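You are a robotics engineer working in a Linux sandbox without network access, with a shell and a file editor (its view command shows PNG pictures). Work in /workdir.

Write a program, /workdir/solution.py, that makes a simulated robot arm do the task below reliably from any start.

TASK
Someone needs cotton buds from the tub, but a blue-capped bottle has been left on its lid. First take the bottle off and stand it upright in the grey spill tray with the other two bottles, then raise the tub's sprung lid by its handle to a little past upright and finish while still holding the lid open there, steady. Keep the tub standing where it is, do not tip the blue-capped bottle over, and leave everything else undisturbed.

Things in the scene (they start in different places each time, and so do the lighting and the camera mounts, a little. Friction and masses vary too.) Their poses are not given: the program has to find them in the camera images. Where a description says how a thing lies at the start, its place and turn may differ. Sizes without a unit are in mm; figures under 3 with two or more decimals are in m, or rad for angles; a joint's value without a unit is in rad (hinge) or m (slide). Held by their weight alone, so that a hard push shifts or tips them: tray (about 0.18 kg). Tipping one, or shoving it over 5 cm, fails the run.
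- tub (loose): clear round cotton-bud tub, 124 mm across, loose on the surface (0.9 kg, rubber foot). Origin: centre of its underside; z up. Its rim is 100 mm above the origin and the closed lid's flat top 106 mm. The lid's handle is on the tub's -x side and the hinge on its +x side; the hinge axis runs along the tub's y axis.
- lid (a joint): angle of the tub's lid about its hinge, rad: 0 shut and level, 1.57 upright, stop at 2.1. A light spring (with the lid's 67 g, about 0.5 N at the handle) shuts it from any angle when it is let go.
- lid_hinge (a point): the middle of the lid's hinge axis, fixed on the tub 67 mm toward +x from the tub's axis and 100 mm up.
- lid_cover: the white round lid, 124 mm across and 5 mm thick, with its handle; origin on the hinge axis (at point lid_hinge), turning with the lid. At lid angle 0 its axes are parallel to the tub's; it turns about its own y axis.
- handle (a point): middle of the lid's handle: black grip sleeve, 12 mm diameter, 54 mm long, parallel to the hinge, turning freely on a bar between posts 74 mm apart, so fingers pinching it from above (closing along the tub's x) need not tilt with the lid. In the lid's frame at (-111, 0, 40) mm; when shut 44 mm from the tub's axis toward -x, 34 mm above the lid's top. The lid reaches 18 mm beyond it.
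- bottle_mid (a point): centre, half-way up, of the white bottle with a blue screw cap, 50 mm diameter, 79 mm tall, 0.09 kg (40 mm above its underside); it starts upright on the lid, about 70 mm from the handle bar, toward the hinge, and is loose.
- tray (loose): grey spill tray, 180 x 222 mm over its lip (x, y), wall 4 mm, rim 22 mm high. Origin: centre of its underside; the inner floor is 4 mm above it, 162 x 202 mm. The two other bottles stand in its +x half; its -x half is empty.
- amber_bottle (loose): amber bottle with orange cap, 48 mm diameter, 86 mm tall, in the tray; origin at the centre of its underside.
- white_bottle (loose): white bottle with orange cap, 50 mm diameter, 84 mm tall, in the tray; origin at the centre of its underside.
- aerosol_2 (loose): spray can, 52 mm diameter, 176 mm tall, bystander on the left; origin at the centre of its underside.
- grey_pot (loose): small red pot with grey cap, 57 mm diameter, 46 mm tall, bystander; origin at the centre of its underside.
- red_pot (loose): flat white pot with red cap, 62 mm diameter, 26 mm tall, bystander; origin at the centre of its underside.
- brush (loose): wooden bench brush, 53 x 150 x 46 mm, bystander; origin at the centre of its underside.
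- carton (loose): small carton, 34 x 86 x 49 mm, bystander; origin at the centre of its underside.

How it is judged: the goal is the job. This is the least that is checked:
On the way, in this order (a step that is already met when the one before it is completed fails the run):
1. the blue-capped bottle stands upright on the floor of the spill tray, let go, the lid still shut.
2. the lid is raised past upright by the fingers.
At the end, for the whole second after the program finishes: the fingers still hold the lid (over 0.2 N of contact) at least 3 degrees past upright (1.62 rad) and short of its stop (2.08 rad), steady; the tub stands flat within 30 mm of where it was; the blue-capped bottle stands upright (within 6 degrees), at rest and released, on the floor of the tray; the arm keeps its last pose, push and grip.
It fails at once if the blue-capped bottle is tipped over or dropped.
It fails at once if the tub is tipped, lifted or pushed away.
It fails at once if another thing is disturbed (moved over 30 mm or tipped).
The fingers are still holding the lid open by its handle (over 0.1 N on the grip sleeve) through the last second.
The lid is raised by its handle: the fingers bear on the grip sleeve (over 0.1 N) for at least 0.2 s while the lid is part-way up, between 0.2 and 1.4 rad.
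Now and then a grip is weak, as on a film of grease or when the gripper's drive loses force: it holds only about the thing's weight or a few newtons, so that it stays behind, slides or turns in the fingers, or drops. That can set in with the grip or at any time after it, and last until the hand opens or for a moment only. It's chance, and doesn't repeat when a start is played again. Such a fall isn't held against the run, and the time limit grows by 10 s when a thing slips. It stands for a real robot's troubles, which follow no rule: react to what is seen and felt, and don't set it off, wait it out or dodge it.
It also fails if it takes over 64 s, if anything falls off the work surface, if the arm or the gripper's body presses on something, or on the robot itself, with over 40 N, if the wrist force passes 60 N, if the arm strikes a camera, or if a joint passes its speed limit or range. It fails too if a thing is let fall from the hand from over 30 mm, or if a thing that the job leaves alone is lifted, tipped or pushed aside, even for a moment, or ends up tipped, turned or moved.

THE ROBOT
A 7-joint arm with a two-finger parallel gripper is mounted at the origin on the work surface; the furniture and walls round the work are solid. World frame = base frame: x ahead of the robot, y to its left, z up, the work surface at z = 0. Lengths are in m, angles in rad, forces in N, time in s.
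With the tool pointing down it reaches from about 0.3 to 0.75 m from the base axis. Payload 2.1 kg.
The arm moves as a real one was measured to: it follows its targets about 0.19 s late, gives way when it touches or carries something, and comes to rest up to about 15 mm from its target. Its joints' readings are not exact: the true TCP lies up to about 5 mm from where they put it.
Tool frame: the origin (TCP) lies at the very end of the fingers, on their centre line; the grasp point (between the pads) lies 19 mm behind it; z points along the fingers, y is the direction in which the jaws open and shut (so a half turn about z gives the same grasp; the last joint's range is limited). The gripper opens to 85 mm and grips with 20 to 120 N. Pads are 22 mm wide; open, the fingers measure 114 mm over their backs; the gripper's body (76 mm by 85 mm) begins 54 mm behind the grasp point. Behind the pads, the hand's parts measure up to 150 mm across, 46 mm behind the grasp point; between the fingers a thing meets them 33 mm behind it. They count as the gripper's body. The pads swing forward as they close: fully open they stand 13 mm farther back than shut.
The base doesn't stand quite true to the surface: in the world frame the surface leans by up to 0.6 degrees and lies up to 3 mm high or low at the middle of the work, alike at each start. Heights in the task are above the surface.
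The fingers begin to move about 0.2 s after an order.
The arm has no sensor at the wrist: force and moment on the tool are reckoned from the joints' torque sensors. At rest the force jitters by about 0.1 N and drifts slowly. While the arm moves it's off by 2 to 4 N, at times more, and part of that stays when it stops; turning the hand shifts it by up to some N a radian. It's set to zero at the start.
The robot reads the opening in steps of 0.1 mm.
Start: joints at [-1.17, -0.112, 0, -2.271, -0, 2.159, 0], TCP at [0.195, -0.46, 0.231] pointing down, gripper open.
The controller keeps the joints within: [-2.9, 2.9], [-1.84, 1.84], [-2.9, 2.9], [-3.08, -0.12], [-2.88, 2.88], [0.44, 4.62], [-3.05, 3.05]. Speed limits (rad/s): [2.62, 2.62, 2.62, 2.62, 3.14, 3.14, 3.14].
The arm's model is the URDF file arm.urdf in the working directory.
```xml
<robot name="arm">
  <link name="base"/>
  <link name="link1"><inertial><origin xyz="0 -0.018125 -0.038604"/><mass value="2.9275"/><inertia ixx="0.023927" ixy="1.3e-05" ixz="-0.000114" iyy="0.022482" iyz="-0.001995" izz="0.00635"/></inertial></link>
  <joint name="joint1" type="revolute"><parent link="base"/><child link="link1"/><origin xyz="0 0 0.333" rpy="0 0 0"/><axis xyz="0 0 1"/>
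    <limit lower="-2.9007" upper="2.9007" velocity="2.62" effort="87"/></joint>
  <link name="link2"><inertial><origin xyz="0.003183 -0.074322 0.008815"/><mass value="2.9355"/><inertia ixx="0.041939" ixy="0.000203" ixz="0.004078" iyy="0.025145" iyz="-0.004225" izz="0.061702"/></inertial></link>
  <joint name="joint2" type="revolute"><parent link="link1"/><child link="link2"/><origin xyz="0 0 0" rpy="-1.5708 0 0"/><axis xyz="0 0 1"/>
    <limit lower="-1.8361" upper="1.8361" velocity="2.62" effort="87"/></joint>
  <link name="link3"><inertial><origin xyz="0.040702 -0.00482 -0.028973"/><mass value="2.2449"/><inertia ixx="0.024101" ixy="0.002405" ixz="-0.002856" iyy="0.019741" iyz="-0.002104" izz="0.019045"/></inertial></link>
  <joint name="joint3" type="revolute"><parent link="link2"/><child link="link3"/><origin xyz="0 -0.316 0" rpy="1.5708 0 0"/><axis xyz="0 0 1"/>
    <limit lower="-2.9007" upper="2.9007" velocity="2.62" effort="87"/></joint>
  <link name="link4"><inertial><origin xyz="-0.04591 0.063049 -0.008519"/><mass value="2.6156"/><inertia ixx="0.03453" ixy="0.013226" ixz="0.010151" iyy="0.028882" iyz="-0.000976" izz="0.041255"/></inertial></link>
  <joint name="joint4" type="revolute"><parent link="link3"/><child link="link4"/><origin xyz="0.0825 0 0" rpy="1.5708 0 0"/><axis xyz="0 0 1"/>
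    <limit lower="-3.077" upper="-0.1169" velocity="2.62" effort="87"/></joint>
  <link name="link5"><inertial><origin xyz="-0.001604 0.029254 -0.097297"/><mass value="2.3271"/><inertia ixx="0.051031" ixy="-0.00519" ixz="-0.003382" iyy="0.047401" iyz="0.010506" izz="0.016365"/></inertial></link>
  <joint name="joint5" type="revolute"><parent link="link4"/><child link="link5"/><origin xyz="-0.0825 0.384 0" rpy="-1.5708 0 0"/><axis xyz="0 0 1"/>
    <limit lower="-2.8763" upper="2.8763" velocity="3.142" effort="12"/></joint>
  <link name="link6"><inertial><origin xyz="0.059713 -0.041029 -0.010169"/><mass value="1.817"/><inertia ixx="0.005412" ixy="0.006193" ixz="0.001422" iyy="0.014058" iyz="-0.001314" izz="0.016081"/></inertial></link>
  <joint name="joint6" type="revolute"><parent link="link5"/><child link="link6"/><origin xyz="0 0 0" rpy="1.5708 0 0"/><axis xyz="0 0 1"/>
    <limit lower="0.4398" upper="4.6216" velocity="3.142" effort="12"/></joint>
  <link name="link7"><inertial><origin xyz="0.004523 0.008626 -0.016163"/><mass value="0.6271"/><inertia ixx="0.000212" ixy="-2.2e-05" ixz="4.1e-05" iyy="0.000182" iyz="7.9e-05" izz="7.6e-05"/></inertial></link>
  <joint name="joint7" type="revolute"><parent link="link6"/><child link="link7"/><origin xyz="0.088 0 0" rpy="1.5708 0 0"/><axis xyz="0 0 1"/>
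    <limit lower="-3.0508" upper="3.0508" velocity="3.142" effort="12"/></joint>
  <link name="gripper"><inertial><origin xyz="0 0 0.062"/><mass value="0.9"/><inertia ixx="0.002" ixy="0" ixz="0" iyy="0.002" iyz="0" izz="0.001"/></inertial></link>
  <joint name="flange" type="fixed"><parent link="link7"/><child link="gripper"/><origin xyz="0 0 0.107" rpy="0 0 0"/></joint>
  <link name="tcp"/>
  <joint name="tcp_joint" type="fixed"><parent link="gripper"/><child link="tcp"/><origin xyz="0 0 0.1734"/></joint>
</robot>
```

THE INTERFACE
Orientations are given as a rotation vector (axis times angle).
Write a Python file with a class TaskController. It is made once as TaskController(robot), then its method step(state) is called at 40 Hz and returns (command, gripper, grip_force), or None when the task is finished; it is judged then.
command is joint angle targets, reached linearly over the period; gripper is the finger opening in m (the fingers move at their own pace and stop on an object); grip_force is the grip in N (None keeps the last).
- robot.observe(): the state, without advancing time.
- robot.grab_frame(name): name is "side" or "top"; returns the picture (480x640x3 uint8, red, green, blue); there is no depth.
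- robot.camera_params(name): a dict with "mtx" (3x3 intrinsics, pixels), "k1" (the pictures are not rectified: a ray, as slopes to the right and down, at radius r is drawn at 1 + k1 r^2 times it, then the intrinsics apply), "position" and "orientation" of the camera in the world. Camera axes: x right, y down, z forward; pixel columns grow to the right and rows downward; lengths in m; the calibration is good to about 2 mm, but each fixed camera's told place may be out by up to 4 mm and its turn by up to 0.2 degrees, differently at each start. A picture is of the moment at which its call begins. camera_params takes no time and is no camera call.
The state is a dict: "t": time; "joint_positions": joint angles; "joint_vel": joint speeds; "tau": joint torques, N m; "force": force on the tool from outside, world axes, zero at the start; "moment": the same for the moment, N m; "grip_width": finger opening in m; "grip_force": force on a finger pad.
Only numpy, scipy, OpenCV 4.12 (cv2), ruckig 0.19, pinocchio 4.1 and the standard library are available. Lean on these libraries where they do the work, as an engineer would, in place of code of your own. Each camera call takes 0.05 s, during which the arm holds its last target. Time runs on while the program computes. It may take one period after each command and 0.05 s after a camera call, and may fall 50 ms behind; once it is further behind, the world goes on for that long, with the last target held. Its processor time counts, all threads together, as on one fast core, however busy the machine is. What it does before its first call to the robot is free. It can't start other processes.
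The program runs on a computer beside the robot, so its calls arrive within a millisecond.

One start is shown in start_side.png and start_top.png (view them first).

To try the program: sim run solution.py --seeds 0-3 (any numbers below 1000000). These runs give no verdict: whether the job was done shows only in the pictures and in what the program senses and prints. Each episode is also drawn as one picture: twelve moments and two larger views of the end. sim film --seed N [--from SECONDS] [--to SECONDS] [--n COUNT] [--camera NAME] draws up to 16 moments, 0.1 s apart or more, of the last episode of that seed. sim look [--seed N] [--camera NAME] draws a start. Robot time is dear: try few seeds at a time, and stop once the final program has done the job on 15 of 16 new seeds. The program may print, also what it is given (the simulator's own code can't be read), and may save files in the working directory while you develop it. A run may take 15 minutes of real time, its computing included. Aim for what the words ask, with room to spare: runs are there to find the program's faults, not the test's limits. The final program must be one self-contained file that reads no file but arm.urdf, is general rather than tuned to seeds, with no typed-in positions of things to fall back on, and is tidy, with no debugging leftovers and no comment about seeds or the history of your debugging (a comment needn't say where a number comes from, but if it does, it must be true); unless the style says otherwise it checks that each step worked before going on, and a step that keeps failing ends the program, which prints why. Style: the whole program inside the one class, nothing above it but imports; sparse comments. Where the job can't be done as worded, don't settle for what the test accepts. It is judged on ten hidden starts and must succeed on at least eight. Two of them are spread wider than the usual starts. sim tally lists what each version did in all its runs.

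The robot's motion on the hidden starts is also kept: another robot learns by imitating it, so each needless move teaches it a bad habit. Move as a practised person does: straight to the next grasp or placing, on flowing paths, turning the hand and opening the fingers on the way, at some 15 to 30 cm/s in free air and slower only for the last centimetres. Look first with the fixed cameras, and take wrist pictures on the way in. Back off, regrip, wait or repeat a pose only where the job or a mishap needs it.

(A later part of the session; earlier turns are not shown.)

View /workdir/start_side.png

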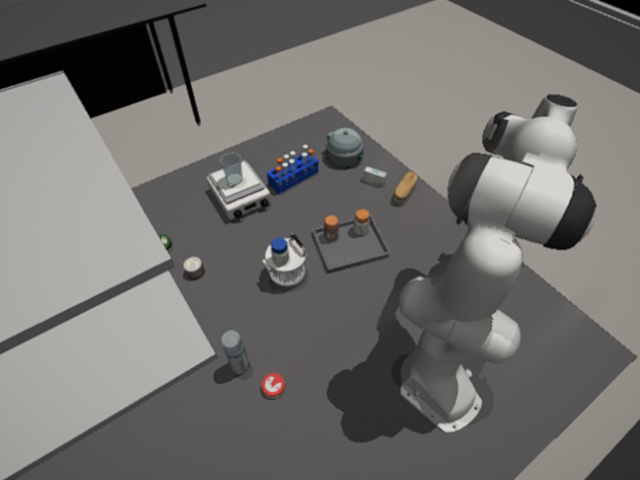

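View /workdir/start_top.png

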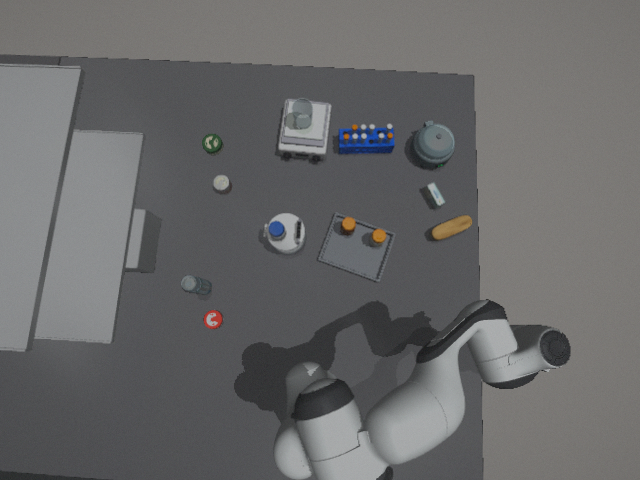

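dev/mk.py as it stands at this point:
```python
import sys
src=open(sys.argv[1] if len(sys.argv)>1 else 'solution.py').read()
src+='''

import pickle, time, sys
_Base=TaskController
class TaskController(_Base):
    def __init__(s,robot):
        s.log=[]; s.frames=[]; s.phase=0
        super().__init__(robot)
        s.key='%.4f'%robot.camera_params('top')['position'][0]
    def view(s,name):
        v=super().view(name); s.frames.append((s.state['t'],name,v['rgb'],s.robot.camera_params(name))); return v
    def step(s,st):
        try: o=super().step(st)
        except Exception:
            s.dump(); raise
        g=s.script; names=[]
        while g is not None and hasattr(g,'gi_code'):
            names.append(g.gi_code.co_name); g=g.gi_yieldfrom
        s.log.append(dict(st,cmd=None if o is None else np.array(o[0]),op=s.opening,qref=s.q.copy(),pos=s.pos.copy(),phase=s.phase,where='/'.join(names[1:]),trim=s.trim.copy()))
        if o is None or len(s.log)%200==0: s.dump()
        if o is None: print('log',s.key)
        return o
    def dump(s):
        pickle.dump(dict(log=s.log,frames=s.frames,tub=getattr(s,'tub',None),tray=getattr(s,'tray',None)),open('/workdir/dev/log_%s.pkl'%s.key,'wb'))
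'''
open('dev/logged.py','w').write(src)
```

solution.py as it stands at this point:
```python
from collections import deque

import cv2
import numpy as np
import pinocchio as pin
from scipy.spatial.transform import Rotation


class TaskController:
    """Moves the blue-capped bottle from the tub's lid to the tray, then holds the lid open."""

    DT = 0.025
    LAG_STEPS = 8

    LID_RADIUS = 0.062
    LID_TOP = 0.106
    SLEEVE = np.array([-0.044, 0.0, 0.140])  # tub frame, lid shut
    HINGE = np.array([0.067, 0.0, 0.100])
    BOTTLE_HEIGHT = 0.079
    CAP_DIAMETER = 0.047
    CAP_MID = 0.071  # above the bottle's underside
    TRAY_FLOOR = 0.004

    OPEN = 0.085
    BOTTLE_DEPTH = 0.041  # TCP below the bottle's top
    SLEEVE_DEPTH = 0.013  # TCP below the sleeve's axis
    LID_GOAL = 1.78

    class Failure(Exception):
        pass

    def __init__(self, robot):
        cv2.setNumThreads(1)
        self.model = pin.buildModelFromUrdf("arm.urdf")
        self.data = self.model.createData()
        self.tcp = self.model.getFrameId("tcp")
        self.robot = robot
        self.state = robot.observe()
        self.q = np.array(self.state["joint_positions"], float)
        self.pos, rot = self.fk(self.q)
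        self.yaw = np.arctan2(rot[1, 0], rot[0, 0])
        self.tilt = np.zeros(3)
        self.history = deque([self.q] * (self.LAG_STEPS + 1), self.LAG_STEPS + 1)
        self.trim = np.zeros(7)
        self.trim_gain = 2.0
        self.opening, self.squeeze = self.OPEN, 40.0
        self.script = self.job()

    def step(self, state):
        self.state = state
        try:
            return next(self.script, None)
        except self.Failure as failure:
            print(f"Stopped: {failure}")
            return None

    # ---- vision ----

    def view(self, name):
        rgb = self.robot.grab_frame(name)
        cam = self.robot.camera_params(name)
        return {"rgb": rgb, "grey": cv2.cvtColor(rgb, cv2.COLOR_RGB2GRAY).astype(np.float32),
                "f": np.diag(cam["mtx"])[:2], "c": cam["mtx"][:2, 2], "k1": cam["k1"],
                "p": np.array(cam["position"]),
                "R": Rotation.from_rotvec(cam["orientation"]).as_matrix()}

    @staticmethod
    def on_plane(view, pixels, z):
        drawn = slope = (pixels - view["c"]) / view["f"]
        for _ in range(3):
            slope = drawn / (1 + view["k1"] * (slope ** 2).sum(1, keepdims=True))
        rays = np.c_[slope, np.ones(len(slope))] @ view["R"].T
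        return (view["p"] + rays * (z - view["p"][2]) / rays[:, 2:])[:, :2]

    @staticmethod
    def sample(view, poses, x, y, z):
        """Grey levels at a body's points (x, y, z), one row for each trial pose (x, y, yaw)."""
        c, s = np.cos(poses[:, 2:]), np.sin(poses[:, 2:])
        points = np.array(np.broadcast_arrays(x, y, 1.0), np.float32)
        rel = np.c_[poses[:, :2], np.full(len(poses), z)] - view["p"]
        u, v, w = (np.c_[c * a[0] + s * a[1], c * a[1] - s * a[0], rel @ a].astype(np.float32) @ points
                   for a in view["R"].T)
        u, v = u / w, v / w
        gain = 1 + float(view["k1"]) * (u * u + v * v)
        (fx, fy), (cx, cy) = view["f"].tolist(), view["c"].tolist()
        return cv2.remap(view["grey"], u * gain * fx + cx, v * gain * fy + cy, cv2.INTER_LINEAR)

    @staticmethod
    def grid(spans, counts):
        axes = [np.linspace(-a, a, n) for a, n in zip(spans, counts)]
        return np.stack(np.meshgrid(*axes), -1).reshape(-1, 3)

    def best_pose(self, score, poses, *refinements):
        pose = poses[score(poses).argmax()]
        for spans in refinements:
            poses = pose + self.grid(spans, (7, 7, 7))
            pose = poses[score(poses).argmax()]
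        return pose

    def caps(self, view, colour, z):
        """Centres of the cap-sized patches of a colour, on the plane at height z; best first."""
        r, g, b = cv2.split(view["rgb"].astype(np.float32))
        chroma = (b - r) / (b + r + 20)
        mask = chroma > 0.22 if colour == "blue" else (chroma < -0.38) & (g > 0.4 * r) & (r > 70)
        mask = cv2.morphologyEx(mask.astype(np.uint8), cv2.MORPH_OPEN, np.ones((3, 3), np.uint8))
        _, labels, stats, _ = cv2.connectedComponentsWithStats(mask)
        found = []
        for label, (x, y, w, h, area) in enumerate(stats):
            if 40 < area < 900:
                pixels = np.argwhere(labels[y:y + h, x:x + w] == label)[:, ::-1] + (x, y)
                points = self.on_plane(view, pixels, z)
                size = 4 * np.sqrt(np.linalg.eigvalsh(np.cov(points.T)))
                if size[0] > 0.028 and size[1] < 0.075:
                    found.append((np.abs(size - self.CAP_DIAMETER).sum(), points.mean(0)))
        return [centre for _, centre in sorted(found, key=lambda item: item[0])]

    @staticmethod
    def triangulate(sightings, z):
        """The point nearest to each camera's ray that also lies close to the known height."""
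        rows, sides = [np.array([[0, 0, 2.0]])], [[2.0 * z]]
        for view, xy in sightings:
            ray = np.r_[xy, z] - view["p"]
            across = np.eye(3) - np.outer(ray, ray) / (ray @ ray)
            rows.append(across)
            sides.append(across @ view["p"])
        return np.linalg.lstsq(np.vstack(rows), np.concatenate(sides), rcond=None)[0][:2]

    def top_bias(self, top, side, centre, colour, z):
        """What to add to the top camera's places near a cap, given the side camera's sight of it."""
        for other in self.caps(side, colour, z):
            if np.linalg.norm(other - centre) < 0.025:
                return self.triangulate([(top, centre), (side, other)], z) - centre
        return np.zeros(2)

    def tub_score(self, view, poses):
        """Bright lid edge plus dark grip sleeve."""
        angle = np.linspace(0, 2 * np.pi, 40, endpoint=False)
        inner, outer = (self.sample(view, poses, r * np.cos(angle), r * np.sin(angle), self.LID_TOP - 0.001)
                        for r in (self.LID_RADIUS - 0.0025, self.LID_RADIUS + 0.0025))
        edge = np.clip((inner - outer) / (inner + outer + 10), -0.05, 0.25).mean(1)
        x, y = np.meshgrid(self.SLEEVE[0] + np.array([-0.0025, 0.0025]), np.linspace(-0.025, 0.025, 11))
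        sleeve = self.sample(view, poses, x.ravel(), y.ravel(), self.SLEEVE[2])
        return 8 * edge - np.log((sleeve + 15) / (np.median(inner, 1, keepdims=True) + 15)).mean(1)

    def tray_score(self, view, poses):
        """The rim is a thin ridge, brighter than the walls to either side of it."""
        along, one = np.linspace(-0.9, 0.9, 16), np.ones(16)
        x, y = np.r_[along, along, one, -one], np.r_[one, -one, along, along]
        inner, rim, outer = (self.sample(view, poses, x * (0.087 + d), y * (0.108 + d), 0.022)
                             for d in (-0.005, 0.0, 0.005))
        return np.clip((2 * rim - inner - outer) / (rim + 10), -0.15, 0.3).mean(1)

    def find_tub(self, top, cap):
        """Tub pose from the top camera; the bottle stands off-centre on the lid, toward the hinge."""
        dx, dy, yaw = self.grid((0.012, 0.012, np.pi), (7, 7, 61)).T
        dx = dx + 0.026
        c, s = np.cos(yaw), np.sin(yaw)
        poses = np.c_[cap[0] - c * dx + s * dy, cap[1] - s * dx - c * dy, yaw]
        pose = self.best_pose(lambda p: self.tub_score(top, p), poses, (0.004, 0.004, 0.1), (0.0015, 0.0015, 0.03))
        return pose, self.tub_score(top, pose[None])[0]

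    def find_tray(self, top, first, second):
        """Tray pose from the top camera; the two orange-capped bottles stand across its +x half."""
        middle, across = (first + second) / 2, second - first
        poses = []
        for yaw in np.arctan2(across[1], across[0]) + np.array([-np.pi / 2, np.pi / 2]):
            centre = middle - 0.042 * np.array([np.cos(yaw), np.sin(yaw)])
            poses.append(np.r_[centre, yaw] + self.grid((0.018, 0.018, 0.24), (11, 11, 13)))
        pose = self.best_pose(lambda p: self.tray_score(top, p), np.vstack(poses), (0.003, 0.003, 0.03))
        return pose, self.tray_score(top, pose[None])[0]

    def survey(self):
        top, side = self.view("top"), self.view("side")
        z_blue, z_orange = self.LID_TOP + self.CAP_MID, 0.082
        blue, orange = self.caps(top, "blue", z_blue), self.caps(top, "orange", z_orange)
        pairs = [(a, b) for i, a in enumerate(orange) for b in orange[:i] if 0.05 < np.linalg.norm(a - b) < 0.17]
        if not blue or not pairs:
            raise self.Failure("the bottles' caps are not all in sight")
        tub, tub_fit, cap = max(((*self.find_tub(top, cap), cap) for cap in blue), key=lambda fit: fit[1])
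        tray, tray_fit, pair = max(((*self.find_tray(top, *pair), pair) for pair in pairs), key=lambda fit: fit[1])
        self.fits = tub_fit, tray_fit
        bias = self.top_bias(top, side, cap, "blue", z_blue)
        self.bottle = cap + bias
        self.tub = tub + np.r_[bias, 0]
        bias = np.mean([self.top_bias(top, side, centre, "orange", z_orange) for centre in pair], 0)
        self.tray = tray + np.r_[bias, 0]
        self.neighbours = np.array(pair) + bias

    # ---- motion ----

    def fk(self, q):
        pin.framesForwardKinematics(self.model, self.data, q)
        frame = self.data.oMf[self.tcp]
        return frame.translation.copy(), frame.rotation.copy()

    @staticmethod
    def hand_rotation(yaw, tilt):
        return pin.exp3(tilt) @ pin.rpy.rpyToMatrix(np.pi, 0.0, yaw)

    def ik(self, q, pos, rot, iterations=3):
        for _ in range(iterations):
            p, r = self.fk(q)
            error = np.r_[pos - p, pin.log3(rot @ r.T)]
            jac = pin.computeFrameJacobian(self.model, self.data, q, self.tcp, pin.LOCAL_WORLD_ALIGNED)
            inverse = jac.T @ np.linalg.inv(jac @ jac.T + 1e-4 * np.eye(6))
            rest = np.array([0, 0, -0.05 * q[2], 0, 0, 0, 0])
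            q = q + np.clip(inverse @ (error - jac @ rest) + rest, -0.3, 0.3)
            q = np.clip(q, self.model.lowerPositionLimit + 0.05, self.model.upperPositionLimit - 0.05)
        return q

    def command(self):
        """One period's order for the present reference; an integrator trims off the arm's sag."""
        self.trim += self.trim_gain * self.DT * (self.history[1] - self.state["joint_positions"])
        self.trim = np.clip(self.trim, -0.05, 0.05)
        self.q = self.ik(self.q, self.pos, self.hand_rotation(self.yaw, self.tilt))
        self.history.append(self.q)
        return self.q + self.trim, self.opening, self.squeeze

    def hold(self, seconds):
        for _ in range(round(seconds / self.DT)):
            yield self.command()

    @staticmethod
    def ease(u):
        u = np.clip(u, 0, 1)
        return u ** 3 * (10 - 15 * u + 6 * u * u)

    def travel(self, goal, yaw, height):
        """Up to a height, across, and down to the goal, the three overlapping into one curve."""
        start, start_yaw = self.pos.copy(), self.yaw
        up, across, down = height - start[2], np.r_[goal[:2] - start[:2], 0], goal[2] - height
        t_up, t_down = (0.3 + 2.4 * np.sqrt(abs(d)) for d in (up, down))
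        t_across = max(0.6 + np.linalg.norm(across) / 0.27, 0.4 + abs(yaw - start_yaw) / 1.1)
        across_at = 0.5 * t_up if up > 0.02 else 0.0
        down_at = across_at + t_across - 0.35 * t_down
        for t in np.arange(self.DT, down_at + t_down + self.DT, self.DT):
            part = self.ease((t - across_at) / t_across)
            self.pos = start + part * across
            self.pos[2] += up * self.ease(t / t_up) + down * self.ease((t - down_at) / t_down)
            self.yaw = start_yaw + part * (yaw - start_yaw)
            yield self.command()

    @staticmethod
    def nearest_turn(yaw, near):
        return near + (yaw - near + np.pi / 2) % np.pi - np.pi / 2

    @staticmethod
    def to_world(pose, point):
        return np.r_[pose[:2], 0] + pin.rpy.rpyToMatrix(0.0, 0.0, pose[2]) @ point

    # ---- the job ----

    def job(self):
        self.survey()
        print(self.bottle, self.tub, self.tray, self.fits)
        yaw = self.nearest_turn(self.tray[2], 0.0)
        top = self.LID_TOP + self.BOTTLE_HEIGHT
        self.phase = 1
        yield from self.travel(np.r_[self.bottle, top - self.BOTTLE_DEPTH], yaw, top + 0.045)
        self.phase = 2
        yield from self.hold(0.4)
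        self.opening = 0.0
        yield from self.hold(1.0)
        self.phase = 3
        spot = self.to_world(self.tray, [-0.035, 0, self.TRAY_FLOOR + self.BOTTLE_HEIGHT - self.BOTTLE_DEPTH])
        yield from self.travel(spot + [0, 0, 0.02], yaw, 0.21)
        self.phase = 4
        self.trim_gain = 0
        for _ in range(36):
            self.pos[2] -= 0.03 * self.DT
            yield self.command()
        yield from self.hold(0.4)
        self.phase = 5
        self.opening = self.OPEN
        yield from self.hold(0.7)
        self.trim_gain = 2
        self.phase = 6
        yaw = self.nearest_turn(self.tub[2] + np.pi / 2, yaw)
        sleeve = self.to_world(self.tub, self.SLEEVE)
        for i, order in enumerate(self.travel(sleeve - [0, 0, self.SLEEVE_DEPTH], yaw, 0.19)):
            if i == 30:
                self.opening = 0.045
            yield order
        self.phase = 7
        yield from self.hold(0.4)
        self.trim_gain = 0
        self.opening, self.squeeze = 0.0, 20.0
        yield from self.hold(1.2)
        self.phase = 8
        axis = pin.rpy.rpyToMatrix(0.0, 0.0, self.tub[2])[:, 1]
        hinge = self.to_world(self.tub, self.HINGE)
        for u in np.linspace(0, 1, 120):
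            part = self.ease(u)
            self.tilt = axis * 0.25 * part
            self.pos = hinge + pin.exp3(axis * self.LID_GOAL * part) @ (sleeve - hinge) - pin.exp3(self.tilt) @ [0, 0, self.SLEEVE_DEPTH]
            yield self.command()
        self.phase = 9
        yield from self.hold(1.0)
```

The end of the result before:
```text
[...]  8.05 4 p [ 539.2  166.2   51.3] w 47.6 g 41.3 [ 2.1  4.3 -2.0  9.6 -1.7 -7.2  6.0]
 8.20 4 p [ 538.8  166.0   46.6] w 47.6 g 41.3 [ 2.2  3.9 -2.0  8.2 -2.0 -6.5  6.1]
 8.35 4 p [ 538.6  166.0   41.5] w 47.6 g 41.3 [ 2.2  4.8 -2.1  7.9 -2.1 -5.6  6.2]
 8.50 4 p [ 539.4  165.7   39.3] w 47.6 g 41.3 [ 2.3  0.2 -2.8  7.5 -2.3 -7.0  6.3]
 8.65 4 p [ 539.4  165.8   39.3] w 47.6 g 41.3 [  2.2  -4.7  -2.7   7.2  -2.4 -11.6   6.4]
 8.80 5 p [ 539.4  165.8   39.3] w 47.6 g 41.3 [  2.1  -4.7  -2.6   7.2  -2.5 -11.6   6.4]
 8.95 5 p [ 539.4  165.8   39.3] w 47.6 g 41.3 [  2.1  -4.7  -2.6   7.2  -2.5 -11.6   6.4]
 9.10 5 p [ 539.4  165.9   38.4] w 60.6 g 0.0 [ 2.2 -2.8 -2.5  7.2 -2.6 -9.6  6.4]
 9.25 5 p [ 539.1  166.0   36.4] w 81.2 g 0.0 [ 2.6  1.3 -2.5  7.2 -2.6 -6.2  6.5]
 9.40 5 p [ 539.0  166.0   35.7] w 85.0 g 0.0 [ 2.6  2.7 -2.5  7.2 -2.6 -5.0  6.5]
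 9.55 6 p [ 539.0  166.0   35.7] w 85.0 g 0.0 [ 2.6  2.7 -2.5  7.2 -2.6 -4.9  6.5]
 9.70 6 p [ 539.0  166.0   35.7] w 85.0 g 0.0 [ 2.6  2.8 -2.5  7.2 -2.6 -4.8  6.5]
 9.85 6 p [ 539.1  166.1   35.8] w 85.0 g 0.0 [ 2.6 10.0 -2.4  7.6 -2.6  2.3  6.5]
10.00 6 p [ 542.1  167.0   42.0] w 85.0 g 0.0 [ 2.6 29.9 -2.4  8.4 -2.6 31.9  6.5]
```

```bash
cd /workdir; cat > dev/idn2.py <<'E'
import sys,pickle,numpy as np,pinocchio as pin
from scipy.signal import savgol_filter as sg
np.set_printoptions(precision=3,suppress=True,linewidth=200)
m=pin.buildModelFromUrdf('arm.urdf');D=m.createData();F=m.getFrameId('tcp')
L=pickle.load(open('dev/log_%s.pkl'%sys.argv[1],'rb'))['log'][1:-1]
q=np.array([l['joint_positions'] for l in L]);c=np.array([l['cmd'] for l in L]);ph=np.array([l['phase'] for l in L]);tau=np.array([l['tau'] for l in L])
v=sg(q,7,3,deriv=1,delta=.025,axis=0);a=sg(q,9,3,deriv=2,delta=.025,axis=0)
G=np.array([pin.rnea(m,D,q[i],0*v[i],0*a[i]).copy() for i in range(len(q))])
Ma=np.array([pin.rnea(m,D,q[i],v[i],a[i]).copy() for i in range(len(q))])-G
print('tau-G-Ma', (tau-G-Ma)[ph==1].mean(0),(tau-G-Ma)[ph==1].std(0),Ma[ph==1].std(0))
for off in (0,.1734):
 for d in (1,1.5,2,2.5,3):
  cd=np.array([np.interp(np.arange(len(q))-d,np.arange(len(q)),c[:,j]) for j in range(7)]).T
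  X=[];Y=[]
  for i in range(10,len(q)):
    if ph[i] not in (1,3,6): continue
    J=pin.computeFrameJacobian(m,D,q[i],F,pin.LOCAL).copy()
    J[:3]+=np.cross(J[3:].T,[0,0,-off]).T
    A=J[:3].T@J[:3];B=J[3:].T@J[3:];e=cd[i]-q[i]
    x=np.c_[np.diag(e),A@e,B@e,-np.diag(v[i]),-A@v[i],-B@v[i],-np.diag(np.sign(v[i])),np.eye(7),-a[i],J[2]*0]
    k=abs(v[i])>.015
    y=Ma[i]+(ph[i]==3)*.9*pin.computeFrameJacobian(m,D,q[i],F,pin.LOCAL_WORLD_ALIGNED)[2]
    X.append(x[k]);Y.append(y[k])
  X=np.vstack(X);Y=np.concatenate(Y);w=np.linalg.lstsq(X,Y,rcond=None)[0]
  print(off,d,'rms %.3f'%np.std(X@w-Y),'K',w[:9],'D',w[9:18],'\n   fr',w[18:25],'off',w[25:33])
E
python3 dev/idn2.py 0.2219
```

```text
tau-G-Ma [ 1.139 -0.477  0.079  0.351  0.014  0.342  0.004] [0.54  0.995 0.937 0.963 0.63  0.465 0.25 ] [0.728 0.746 0.724 0.365 0.011 0.047 0.002]
0 1 rms 0.204 K [  8.527  25.814  31.976  -9.255  -6.798  14.187   2.216 194.105   6.463] D [ 2.943  4.903  4.103 -1.232  1.037  2.131  0.5   28.714  1.201] 
   fr [ 0.148  0.759  0.647 -0.005  0.3    0.725  0.105] off [ 0.028  0.531  0.15  -0.447 -0.18  -0.106  0.017  0.098]
0 1.5 rms 0.192 K [ 14.787  28.93   34.792  -8.689   0.586  18.497   5.456 212.891   8.252] D [ 3.893  5.453  4.416 -0.931  2.007  2.66   1.074 28.999  1.457] 
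   fr [0.254 0.794 0.676 0.034 0.45  0.86  0.158] off [ 0.009  0.612  0.168 -0.499 -0.197 -0.127  0.024  0.133]
0 2 rms 0.181 K [ 21.598  31.66   36.658  -8.659   7.239  22.069   7.645 233.977  10.106] D [ 4.749  5.899  4.479 -0.772  2.752  3.01   1.399 29.372  1.67 ] 
   fr [0.364 0.813 0.689 0.072 0.587 0.974 0.201] off [-0.008  0.695  0.186 -0.558 -0.204 -0.149  0.032  0.14 ]
0 2.5 rms 0.176 K [ 25.572  33.88   37.353  -9.083  11.276  24.233   7.752 255.077  11.416] D [ 5.053  6.181  4.269 -0.703  3.092  3.103  1.349 29.469  1.736] 
   fr [0.419 0.816 0.684 0.102 0.67  1.041 0.218] off [-0.01   0.769  0.201 -0.612 -0.198 -0.165  0.039  0.12 ]
0 3 rms 0.178 K [ 25.361  35.948  36.817  -9.829  13.005  25.569   5.804 279.092  12.126] D [ 4.773  6.404  3.835 -0.675  3.121  3.066  1.011 29.717  1.663] 
   fr [0.389 0.808 0.659 0.133 0.702 1.076 0.206] off [ 0.009  0.842  0.212 -0.667 -0.175 -0.179  0.045  0.081]
0.1734 1 rms 0.191 K [  8.371  17.387  25.623   6.456   7.431  11.224   3.453 217.532   5.113] D [ 2.146  3.529  3.251  2.486  1.24   1.655  0.606 33.601  1.025] 
   fr [0.295 0.809 0.505 0.179 0.231 0.379 0.114] off [-0.039  0.461  0.055 -0.311 -0.057 -0.08  -0.     0.092]
0.1734 1.5 rms 0.170 K [ 15.184  19.781  29.578   9.751  14.306  15.343   7.345 240.735   7.098] D [ 3.185  4.133  3.892  3.199  2.066  2.139  1.268 34.076  1.344] 
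   fr [0.426 0.854 0.547 0.258 0.363 0.505 0.178] off [-0.067  0.545  0.069 -0.358 -0.068 -0.102  0.005  0.135]
0.1734 2 rms 0.144 K [ 23.737  21.638  32.89   12.775  20.661  18.659  10.482 267.474   9.458] D [ 4.276  4.639  4.321  3.765  2.703  2.429  1.712 34.658  1.672] 
   fr [0.588 0.884 0.575 0.34  0.493 0.613 0.241] off [-0.097  0.633  0.083 -0.415 -0.077 -0.125  0.012  0.151]
0.1734 2.5 rms 0.119 K [ 30.934  22.853  35.279  15.123  25.266  20.383  11.816 294.995  11.676] D [ 4.958  4.993  4.488  4.11   3.028  2.437  1.798 34.88   1.905] 
   fr [0.725 0.896 0.588 0.413 0.594 0.679 0.285] off [-0.118  0.716  0.097 -0.473 -0.081 -0.145  0.018  0.136]
0.1734 3 rms 0.094 K [ 35.771  23.405  36.703  17.062  28.391  20.711  11.477 327.432  13.899] D [ 5.17   5.25   4.436  4.316  3.126  2.242  1.62  35.299  2.067] 
   fr [0.816 0.892 0.581 0.489 0.673 0.707 0.313] off [-0.123  0.802  0.111 -0.539 -0.079 -0.166  0.025  0.098]
```

```bash
cd /workdir; sed -i 's/for off in (0,.1734)/for off in (.1734,)/; s/for d in (1,1.5,2,2.5,3)/for d in (3,3.5,4,4.5,5)/' dev/idn2.py; python3 dev/idn2.py 0.2219
```

```text
tau-G-Ma [ 1.139 -0.477  0.079  0.351  0.014  0.342  0.004] [0.54  0.995 0.937 0.963 0.63  0.465 0.25 ] [0.728 0.746 0.724 0.365 0.011 0.047 0.002]
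0.1734 3 rms 0.094 K [ 35.771  23.405  36.703  17.062  28.391  20.711  11.477 327.432  13.899] D [ 5.17   5.25   4.436  4.316  3.126  2.242  1.62  35.299  2.067] 
   fr [0.816 0.892 0.581 0.489 0.673 0.707 0.313] off [-0.123  0.802  0.111 -0.539 -0.079 -0.166  0.025  0.098]
0.1734 3.5 rms 0.079 K [ 35.909  23.893  36.963  18.422  30.207  19.879  10.033 360.139  15.591] D [ 4.751  5.456  4.165  4.369  3.055  1.908  1.306 35.174  2.093] 
   fr [0.821 0.881 0.557 0.554 0.721 0.699 0.322] off [-0.109  0.884  0.122 -0.601 -0.072 -0.184  0.031  0.052]
0.1734 4 rms 0.084 K [ 31.491  24.281  35.462  19.114  30.985  17.993   8.377 397.285  17.09 ] D [ 3.873  5.654  3.627  4.261  2.869  1.492  1.015 35.03   2.048] 
   fr [0.739 0.861 0.504 0.62  0.749 0.659 0.325] off [-0.075  0.972  0.128 -0.67  -0.06  -0.202  0.038 -0.004]
0.1734 4.5 rms 0.106 K [ 25.234  25.169  32.66   19.023  31.667  15.696   7.571 431.407  18.128] D [ 2.919  5.868  2.957  3.989  2.664  1.081  0.853 33.846  1.921] 
   fr [0.621 0.839 0.433 0.67  0.766 0.604 0.329] off [-0.037  1.057  0.126 -0.73  -0.047 -0.217  0.044 -0.057]
0.1734 5 rms 0.143 K [ 16.385  26.229  27.88   17.896  31.789  13.083   7.595 467.022  19.034] D [ 1.9    6.093  2.08   3.527  2.402  0.702  0.796 32.236  1.758] 
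   fr [0.452 0.805 0.332 0.714 0.772 0.539 0.338] off [ 0.011  1.147  0.117 -0.795 -0.033 -0.234  0.052 -0.115]
```

```bash
cd /workdir; cat > dev/idn3.py <<'E'
import sys,pickle,numpy as np,pinocchio as pin
from scipy.signal import savgol_filter as sg
np.set_printoptions(precision=3,suppress=True,linewidth=200)
m=pin.buildModelFromUrdf('arm.urdf');D=m.createData();F=m.getFrameId('gripper')
Kq=np.array([40,30,50,25,35,25,10.]);Dq=np.array([4,6,5,5,3,2,1.])
for key in sys.argv[1:]:
  L=pickle.load(open('dev/log_%s.pkl'%key,'rb'))['log'][1:-1]
  q=np.array([l['joint_positions'] for l in L]);c=np.array([l['cmd'] for l in L]);gf=np.array([l['grip_force'] for l in L]);w_=np.array([l['grip_width'] for l in L])
  t=np.array([l['t'] for l in L]); ok=np.convolve(np.r_[0,np.diff(t)]>.03,np.ones(13),'same')==0
  v=sg(q,7,3,deriv=1,delta=.025,axis=0);a=sg(q,9,3,deriv=2,delta=.025,axis=0)
  G=np.array([pin.rnea(m,D,q[i],0*v[i],0*a[i]).copy() for i in range(len(q))])
  Ma=np.array([pin.rnea(m,D,q[i],v[i],a[i]).copy() for i in range(len(q))])-G
  Js=np.array([pin.computeFrameJacobian(m,D,x,F,pin.LOCAL_WORLD_ALIGNED).copy() for x in q])
  for d in (3,3.5,4):
    cd=np.array([np.interp(np.arange(len(q))-d,np.arange(len(q)),c[:,j]) for j in range(7)]).T
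    r=np.array([(np.diag(Kq)+J.T@np.diag([400]*3+[15]*3)@J)@(cd[i]-q[i])-(np.diag(Dq)+J.T@np.diag([37]*3+[2]*3)@J)@v[i]-Ma[i]-.9*J[2]*(gf[i]>5) for i,J in enumerate(Js)])
    print(key,d)
    for j in range(7):
      k=(abs(v[:,j])>.015)&((gf<5)|(w_>.03))&ok;k[:10]=0
      X=np.c_[np.sign(v[:,j]),v[:,j],a[:,j],np.ones(len(q))][k];w=np.linalg.lstsq(X,r[k,j],rcond=None)[0]
      print('  ',j+1,w,'%.3f'%np.std(X@w-r[k,j]),k.sum(), '%.1f'%G[k,j].mean())
E
python3 dev/idn3.py 0.2219
```

```text
0.2219 3
   1 [0.924 3.836 0.74  0.088] 0.126 285 0.0
   2 [ 1.132  1.855  0.505 -0.962] 0.306 331 -32.3
   3 [ 0.972  3.902 -0.155  0.026] 0.472 239 -0.0
   4 [0.886 1.04  0.392 0.63 ] 0.190 300 21.9
   5 [0.789 1.154 0.137 0.086] 0.005 41 0.7
   6 [0.79  0.594 0.071 0.182] 0.078 263 2.4
   7 [ 0.259  0.802  0.093 -0.076] 0.075 189 0.0
0.2219 3.5
   1 [0.894 1.877 0.297 0.137] 0.074 285 0.0
   2 [ 1.086  0.813  0.296 -0.972] 0.220 331 -32.3
   3 [ 0.758  1.875  0.154 -0.125] 0.101 239 -0.0
   4 [0.776 0.671 0.196 0.626] 0.112 300 21.9
   5 [0.787 0.702 0.089 0.086] 0.004 41 0.7
   6 [0.775 0.486 0.059 0.185] 0.078 263 2.4
   7 [ 0.309  0.333  0.053 -0.034] 0.011 189 0.0
0.2219 4
   1 [ 0.865 -0.082 -0.145  0.186] 0.088 285 0.0
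   2 [ 1.039 -0.229  0.088 -0.983] 0.222 331 -32.3
   3 [ 0.545 -0.151  0.463 -0.277] 0.377 239 -0.0
   4 [0.666 0.302 0.    0.621] 0.173 300 21.9
   5 [0.785 0.25  0.042 0.086] 0.003 41 0.7
   6 [0.76  0.378 0.048 0.187] 0.080 263 2.4
   7 [ 0.358 -0.136  0.012  0.009] 0.054 189 0.0
```

```bash
cd /workdir; python3 -c "
import cv2,glob,pickle,numpy as np
d=pickle.load(open(sorted(glob.glob('dev/cap_*.pkl'))[0],'rb'))
cv2.imwrite('dev/z.png',np.hstack([d[n][0][0] for n in ('top','side')])[...,::-1])"
```

View /workdir/dev/z.png

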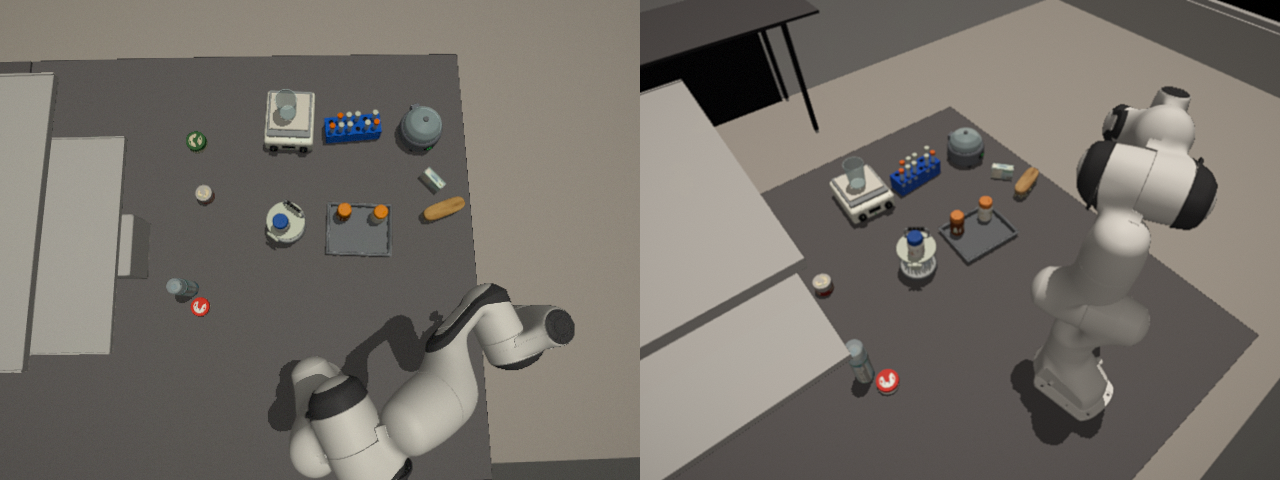

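```bash
cd /workdir; python3 -c "
import cv2,glob,pickle,numpy as np
from scipy.spatial.transform import Rotation as R
d=pickle.load(open(sorted(glob.glob('dev/cap_*.pkl'))[0],'rb'))
def tri(*uv):
  A=0;b=0;rs=[]
  for n,u in zip(('top','side'),uv):
    c=d[n][1];s=cv2.undistortPoints(np.array([[u]],float),c['mtx'],np.array([c['k1'],0,0,0]))[0,0];r=R.from_rotvec(c['orientation']).apply([*s,1]);r/=np.linalg.norm(r)
    P=np.eye(3)-np.outer(r,r);A=A+P;b=b+P@c['position'];rs.append((P,c['position']))
  x=np.linalg.solve(A,b);return x.round(3),[np.linalg.norm(P@(x-p)).round(3) for P,p in rs]
print(tri((110,353),(210,358)),tri((25,371),(163,258)),tri((125,137),(210,358)),tri((54,73),(163,258)),tri((54,73),(42,80)),tri((125,137),(158,275)),tri((25,371),(210,358)),sep='\n')"
```

```text
(array([0.149, 0.476, 0.465]), [np.float64(0.001), np.float64(0.001)])
(array([0.151, 0.474, 0.742]), [np.float64(0.001), np.float64(0.001)])
(array([0.473, 0.48 , 0.318]), [np.float64(0.225), np.float64(0.225)])
(array([0.552, 0.483, 0.558]), [np.float64(0.188), np.float64(0.188)])
(array([0.648, 0.473, 0.744]), [np.float64(0.001), np.float64(0.001)])
(array([0.646, 0.501, 0.259]), [np.float64(0.105), np.float64(0.105)])
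(array([0.105, 0.512, 0.63 ]), [np.float64(0.045), np.float64(0.045)])
```

```bash
cd /workdir; python3 - <<'E'
s=open('solution.py').read()
head=s[:s.index('    # ---- vision ----')]
vis=s[s.index('    # ---- vision ----'):s.index('    def survey(self):')]
head='''from collections import deque
from itertools import combinations

import cv2
import numpy as np
import pinocchio as pin
import ruckig
from scipy.spatial.transform import Rotation


class TaskController:
    """Moves the blue-capped bottle from the tub's lid to the tray, then holds the lid open."""

    DT = 0.025
    ATTEMPTS = 4

    LID_RADIUS = 0.062
    LID_TOP = 0.106
    SLEEVE = np.array([-0.044, 0.0, 0.140])  # tub frame, lid shut
    HINGE = np.array([0.067, 0.0, 0.100])
    BOTTLE_HEIGHT = 0.079
    CAP_DIAMETER = 0.047
    CAP_MID = 0.071  # above the bottle's underside
    ORANGE_CAP_Z = 0.082
    TRAY_FLOOR = 0.004
    TRAY_SPOT = np.array([-0.034, 0.0, TRAY_FLOOR])  # tray frame, in its empty half

    OPEN = 0.085
    BOTTLE_DEPTH = 0.041  # TCP below the bottle's top
    SLEEVE_DEPTH = 0.013  # TCP below the sleeve's axis
    CARRY_Z = 0.225
    CREEP = 0.04
    LID_GOAL = 1.76
    WRIST_MAX_Y = 0.38  # keeps the wrist clear of the furniture on the left

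    # The arm's response, fitted to logged motion: a joint and a flange impedance, and friction.
    JOINT_STIFFNESS = np.diag([40.0, 30, 50, 25, 35, 25, 10])
    JOINT_DAMPING = np.diag([5.9, 6.8, 6.9, 5.7, 3.7, 2.5, 1.3])
    FLANGE_STIFFNESS = np.diag([400.0, 400, 400, 15, 15, 15])
    FLANGE_DAMPING = np.diag([37.0, 37, 37, 2, 2, 2])
    ROTOR_INERTIA = np.array([0.3, 0.3, 0.15, 0.2, 0.09, 0.06, 0.05])
    FRICTION = np.array([0.85, 1.0, 0.7, 0.7, 0.7, 0.7, 0.28])
    DELAY_STEPS = 4

    class Failure(Exception):
        pass

    def __init__(self, robot):
        cv2.setNumThreads(1)
        self.model = pin.buildModelFromUrdf("arm.urdf")
        self.data = self.model.createData()
        self.tcp, self.flange = self.model.getFrameId("tcp"), self.model.getFrameId("gripper")
        self.robot = robot
        self.state = robot.observe()
        self.q, self.dq = np.array(self.state["joint_positions"], float), np.zeros(7)
        self.pos, self.rot = self.fk(self.q)
        self.home = self.pos, self.rot
        self.sent = deque([self.q] * self.DELAY_STEPS, self.DELAY_STEPS)
        self.forces = deque([np.zeros(3)], 4)
        self.trim = np.zeros(7)
        self.opening, self.squeeze = self.OPEN, 40.0
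        self.script = self.job()

    def step(self, state):
        self.state = state
        self.forces.append(np.array(state["force"]))
        try:
            return next(self.script, None)
        except self.Failure as failure:
            print(f"Stopped: {failure}.")
            return None

'''
rest='''    def survey(self):
        top, side = self.view("top"), self.view("side")
        z_blue = self.LID_TOP + self.CAP_MID
        blue, orange = self.caps(top, "blue", z_blue), self.caps(top, "orange", self.ORANGE_CAP_Z)
        pairs = [(a, b) for a, b in combinations(orange, 2) if 0.05 < np.linalg.norm(a - b) < 0.17]
        if not blue or not pairs:
            raise self.Failure("the bottles' caps are not all in sight")
        tub, tub_fit, cap = max(((*self.find_tub(top, cap), cap) for cap in blue), key=lambda fit: fit[1])
        tray, tray_fit, pair = max(((*self.find_tray(top, *pair), pair) for pair in pairs), key=lambda fit: fit[1])
        self.fits = tub_fit, tray_fit
        bias = self.top_bias(top, side, cap, "blue", z_blue)
        self.bottle = np.r_[cap + bias, self.LID_TOP]
        self.tub = tub + np.r_[bias, 0]
        bias = np.mean([self.top_bias(top, side, centre, "orange", self.ORANGE_CAP_Z) for centre in pair], 0)
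        self.tray = tray + np.r_[bias, 0]
        self.neighbours = np.array(pair) + bias

    def bottle_seen_at(self, base):
        z = base[2] + self.CAP_MID
        for name in ("side", "top"):
            c = self.caps(self.view(name), "blue", z)
            print("seen", name, [np.round((x - base[:2]) * 1e3) for x in c])
        return True

    # ---- motion ----

    def fk(self, q):
        pin.framesForwardKinematics(self.model, self.data, q)
        frame = self.data.oMf[self.tcp]
        return frame.translation.copy(), frame.rotation.copy()

    def jacobian(self, q, frame):
        return pin.computeFrameJacobian(self.model, self.data, q, frame, pin.LOCAL_WORLD_ALIGNED)

    def ik(self, q, pos, rot, iterations=3):
        share = np.diag([1, 1, 0.1, 1, 1, 1, 1])  # little use of joint 3 keeps the elbow upright
        for _ in range(iterations):
            p, r = self.fk(q)
            jac = self.jacobian(q, self.tcp)
            move = share @ jac.T @ np.linalg.solve(jac @ share @ jac.T + 1e-4 * np.eye(6),
                                                   np.r_[pos - p, pin.log3(rot @ r.T)])
            q = np.clip(q + move / max(1, np.abs(move).max() / 0.3),
                        self.model.lowerPositionLimit + 0.05, self.model.upperPositionLimit - 0.05)
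        return q

    def command(self, firm=True):
        """The order that keeps the arm on its reference pose; unless firm, it gives way to contact."""
        q = self.ik(self.q, self.pos, self.rot)
        dq = (q - self.q) / self.DT
        ddq = (dq - self.dq) / self.DT
        jac = self.jacobian(q, self.flange)
        stiffness = self.JOINT_STIFFNESS + jac.T @ self.FLANGE_STIFFNESS @ jac
        damping = self.JOINT_DAMPING + jac.T @ self.FLANGE_DAMPING @ jac
        torque = (pin.rnea(self.model, self.data, q, dq, ddq) + self.ROTOR_INERTIA * ddq
                  + damping @ dq + self.FRICTION * np.tanh(dq / 0.02))
        torque -= pin.computeGeneralizedGravity(self.model, self.data, q)
        error = self.sent[0] - self.state["joint_positions"]
        if firm:
            self.trim = np.clip(self.trim + 2.5 * self.DT * stiffness @ error, -3, 3)
        self.q, self.dq = q, dq
        self.sent.append(q)
        return q + 0.5 * error + np.linalg.solve(stiffness, torque + self.trim), self.opening, self.squeeze

    def hold(self, seconds, firm=True):
        for _ in range(round(seconds / self.DT)):
            yield self.command(firm)

    def profile(self, distance, speed, acceleration, end_speed=0.0):
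        """Distance covered at each period of a jerk-limited move."""
        problem, path = ruckig.InputParameter(1), ruckig.Trajectory(1)
        problem.current_position, problem.target_position = [0.0], [max(distance, 1e-6)]
        problem.target_velocity = [end_speed]
        problem.max_velocity, problem.max_acceleration, problem.max_jerk = [speed], [acceleration], [5 * acceleration]
        ruckig.Ruckig(1).calculate(problem, path)
        return np.array([path.at_time(t)[0][0] for t in np.arange(0, path.duration + self.DT, self.DT)])

    def route(self, goal, rot, height, leave_z, enter_z, end_speed=0.0):
        """Poses up to a height, across, and down, blended; plumb below leave_z and below enter_z."""
        height = max(height, self.pos[2], goal[2])
        shift, turn = np.r_[goal[:2] - self.pos[:2], 0], pin.log3(rot @ self.rot.T)
        length = max(np.linalg.norm(shift), 0.2 * np.linalg.norm(turn), 1e-6)
        up = self.profile(height - self.pos[2], 0.25, 0.7)
        across = self.profile(length, 0.3, 0.7) / length
        down = self.profile(height - goal[2], 0.25, 0.7, end_speed)
        across_at = max(np.searchsorted(up, leave_z - self.pos[2]) - 3, 0)
        down_at = max(across_at + len(across) - 3 - np.searchsorted(down, height - enter_z), len(up) - 6, 0)
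        steps = np.arange(1, max(down_at + len(down), across_at + len(across)))
        up, across, down = (p[np.clip(steps - at, 0, len(p) - 1)]
                            for p, at in ((up, 0), (across, across_at), (down, down_at)))
        return [(self.pos + part * shift + [0, 0, rise], pin.exp3(part * turn) @ self.rot)
                for part, rise in zip(across, up - down)]

    def follow(self, poses, keep_on=lambda: True):
        """Runs through the poses; brakes and returns False as soon as keep_on does."""
        for self.pos, self.rot in poses:
            yield self.command()
            if not keep_on():
                twist = self.jacobian(self.q, self.tcp) @ self.dq * self.DT
                for part in np.linspace(1, 0, 10)[1:]:
                    self.pos, self.rot = self.pos + part * twist[:3], pin.exp3(part * twist[3:]) @ self.rot
                    yield self.command()
                return False
        return True

    @staticmethod
    def pointing_down(yaw, near):
        """Hand orientation with the jaws square to the heading yaw, or its half turn if that is nearer."""
        return pin.rpy.rpyToMatrix(np.pi, 0.0, near + (yaw - near + np.pi / 2) % np.pi - np.pi / 2)

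    @staticmethod
    def to_world(pose, point):
        return np.r_[pose[:2], 0] + pin.rpy.rpyToMatrix(0.0, 0.0, pose[2]) @ point

    def force(self):
        return np.mean(self.forces, 0)

    def holds_bottle(self):
        return 0.036 < self.state["grip_width"] < 0.056

    def holds_sleeve(self):
        return 0.008 < self.state["grip_width"] < 0.015

    def release(self, opening):
        self.opening = opening
        for _ in range(40):
            if self.state["grip_width"] > opening - 0.022:
                return
            yield self.command(firm=False)
        raise self.Failure("the fingers do not open")

    # ---- the bottle ----

    def pick_bottle(self):
        top = self.bottle[2] + self.BOTTLE_HEIGHT
        goal = np.r_[self.bottle[:2], top - self.BOTTLE_DEPTH]
        self.opening = self.OPEN
        yield from self.follow(self.route(goal, self.pointing_down(self.tray[2], 0), self.CARRY_Z, 0.2, top + 0.005))
        self.opening, self.squeeze = 0.0, 40.0
        for _ in range(40):
            yield self.command()
            if self.state["grip_force"] > 0.8 * self.squeeze:
                return self.holds_bottle()
        return False

    def place_bottle(self, spot):
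        top = self.pos[2] + self.BOTTLE_DEPTH
        seated = spot + [0, 0, self.BOTTLE_HEIGHT - self.BOTTLE_DEPTH]
        poses = self.route(seated + [0, 0, 0.018], self.rot, self.CARRY_Z, top + 0.008, 0.17, self.CREEP)
        if not (yield from self.follow(poses, self.holds_bottle)):
            return False
        unloaded = self.force()[2]
        while self.pos[2] > seated[2] - 0.012 and self.force()[2] < unloaded + 3.5:
            self.pos = self.pos - [0, 0, self.CREEP * self.DT]
            yield self.command(firm=False)
        yield from self.release(self.OPEN)
        return True

    # ---- the lid ----

    def lid_arc(self, pos, rot, tilt, parts):
        """Hand poses that carry the sleeve, gripped at pos, round the hinge while the hand leans a little."""
        frame = pin.rpy.rpyToMatrix(0.0, 0.0, self.tub[2])
        arm, depth = frame @ (self.SLEEVE - self.HINGE), np.array([0, 0, self.SLEEVE_DEPTH])
        for part in parts:
            lean = pin.exp3(frame[:, 1] * tilt * part)
            radial = pin.exp3(frame[:, 1] * self.LID_GOAL * part) @ arm
            yield pos + depth - arm + radial - lean @ depth, lean @ rot, radial / np.linalg.norm(radial)

    def choose_tilt(self):
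        """The most lean, for room between the lid's edge and the fingers, that the arm can well afford."""
        def strain(tilt):
            q, worst = self.q, 0.0
            for pos, rot, _ in self.lid_arc(self.pos, self.rot, tilt, (0.25, 0.5, 0.75, 1.0)):
                q = self.ik(q, pos, rot, 4)
                wrist = pos - 0.3 * rot[:, 2]
                worst = max(worst, q[3] + 0.95, -2.9 - q[3], 10 * (wrist[1] - self.WRIST_MAX_Y),
                            100 * (np.linalg.norm(self.fk(q)[0] - pos) - 0.001))
            return worst
        return min((0.2, 0.1, 0.0, -0.08), key=strain)

    def grip_sleeve(self):
        sleeve = self.to_world(self.tub, self.SLEEVE)
        rot = self.pointing_down(self.tub[2] + np.pi / 2, np.arctan2(self.rot[1, 0], self.rot[0, 0]))
        poses = self.route(sleeve - [0, 0, self.SLEEVE_DEPTH], rot, 0.19, 0.105, sleeve[2] + 0.015)
        clear = next(i for i, (pos, _) in enumerate(poses) if pos[2] > 0.11)
        yield from self.follow(poses[:clear])
        self.opening, self.squeeze = 0.042, 25.0
        yield from self.follow(poses[clear:])

    def pinch_sleeve(self):
        """Closes slowly and gives way to the finger that touches first, so as not to rock the tub."""
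        axis = np.array([np.cos(self.tub[2]), np.sin(self.tub[2]), 0])
        self.opening = 0.032
        yield from self.hold(0.2)
        self.unloaded, start, settled = self.force(), self.pos, 0
        for _ in range(80):
            self.opening = max(self.opening - 0.04 * self.DT, 0.0)
            push = (self.force() - self.unloaded) @ axis
            speed = np.clip(0.012 * (push - np.clip(push, -1.0, 1.0)), -0.02, 0.02)
            if abs((self.pos - start) @ axis) < 0.014:
                self.pos = self.pos + speed * self.DT * axis
            yield self.command(firm=False)
            settled = settled + 1 if self.state["grip_force"] > 0.7 * self.squeeze and abs(push) < 1.5 else 0
            if settled > 3:
                break
        self.opening = 0.0
        return self.holds_sleeve() and self.state["grip_force"] > 0.5 * self.squeeze

    def raise_lid(self):
        parts = self.profile(self.LID_GOAL, 1.0, 2.0) / self.LID_GOAL
        tilt = self.choose_tilt()
        print("tilt", tilt)
        arc = self.lid_arc(self.pos, self.rot, tilt, parts)
        if not (yield from self.follow(((pos, rot) for pos, rot, _ in arc), self.holds_sleeve)):
            return False
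        yield from self.hold(0.4, firm=False)
        return self.holds_sleeve()

    def job(self):
        self.survey()
        spot = self.to_world(self.tray, self.TRAY_SPOT)
        if not (yield from self.pick_bottle()):
            yield from self.hold(1)
            raise self.Failure("pick")
        if not (yield from self.place_bottle(spot)):
            yield from self.hold(1)
            raise self.Failure("place")
        yield from self.grip_sleeve()
        self.bottle_seen_at(spot)
        if not (yield from self.pinch_sleeve()):
            raise self.Failure("pinch")
        if not (yield from self.raise_lid()):
            raise self.Failure("raise")
'''
open('solution.py','w').write(head+vis+rest)
E
python3 dev/mk.py; time sim run dev/logged.py --seeds 0,1,3,5
```

```text
seed 0: ran (15.27 s)
  peaks (forces smoothed over 0.04 s; joint_speed as a share of its limit): {'wrist_N': 10.09, 'joint_speed': 0.23}
  printed:
    seen side [array([-10.,   8.])]
    seen top [array([2., 2.])]
    tilt 0.2
    log 0.2352
seed 1: ran (15.07 s)
  peaks (forces smoothed over 0.04 s; joint_speed as a share of its limit): {'wrist_N': 10.05, 'joint_speed': 0.26}
  printed:
    seen side [array([6., 1.])]
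    seen top [array([3., 9.])]
    tilt 0.2
    log 0.2374
seed 3: ran (16.1 s)
  peaks (forces smoothed over 0.04 s; joint_speed as a share of its limit): {'wrist_N': 8.03, 'joint_speed': 0.29}
  printed:
    seen side [array([ 6., -1.])]
    seen top [array([ 3., -1.])]
    tilt 0.2
    log 0.2374
seed 5: ran (15.05 s)
  peaks (forces smoothed over 0.04 s; joint_speed as a share of its limit): {'wrist_N': 9.19, 'joint_speed': 0.3}
  printed:
    seen side []
    seen top [array([3., 3.])]
    tilt 0.2
    log 0.2130
seed 0 drawn, picture: /workdir/pics/film_17_0.png
seed 1 drawn, picture: /workdir/pics/film_17_1.png
seed 3 drawn, picture: /workdir/pics/film_17_3.png
seed 5 drawn, picture: /workdir/pics/film_17_5.png
4 run

real	1m40.984s
user	0m0.045s
sys	0m0.029s
```

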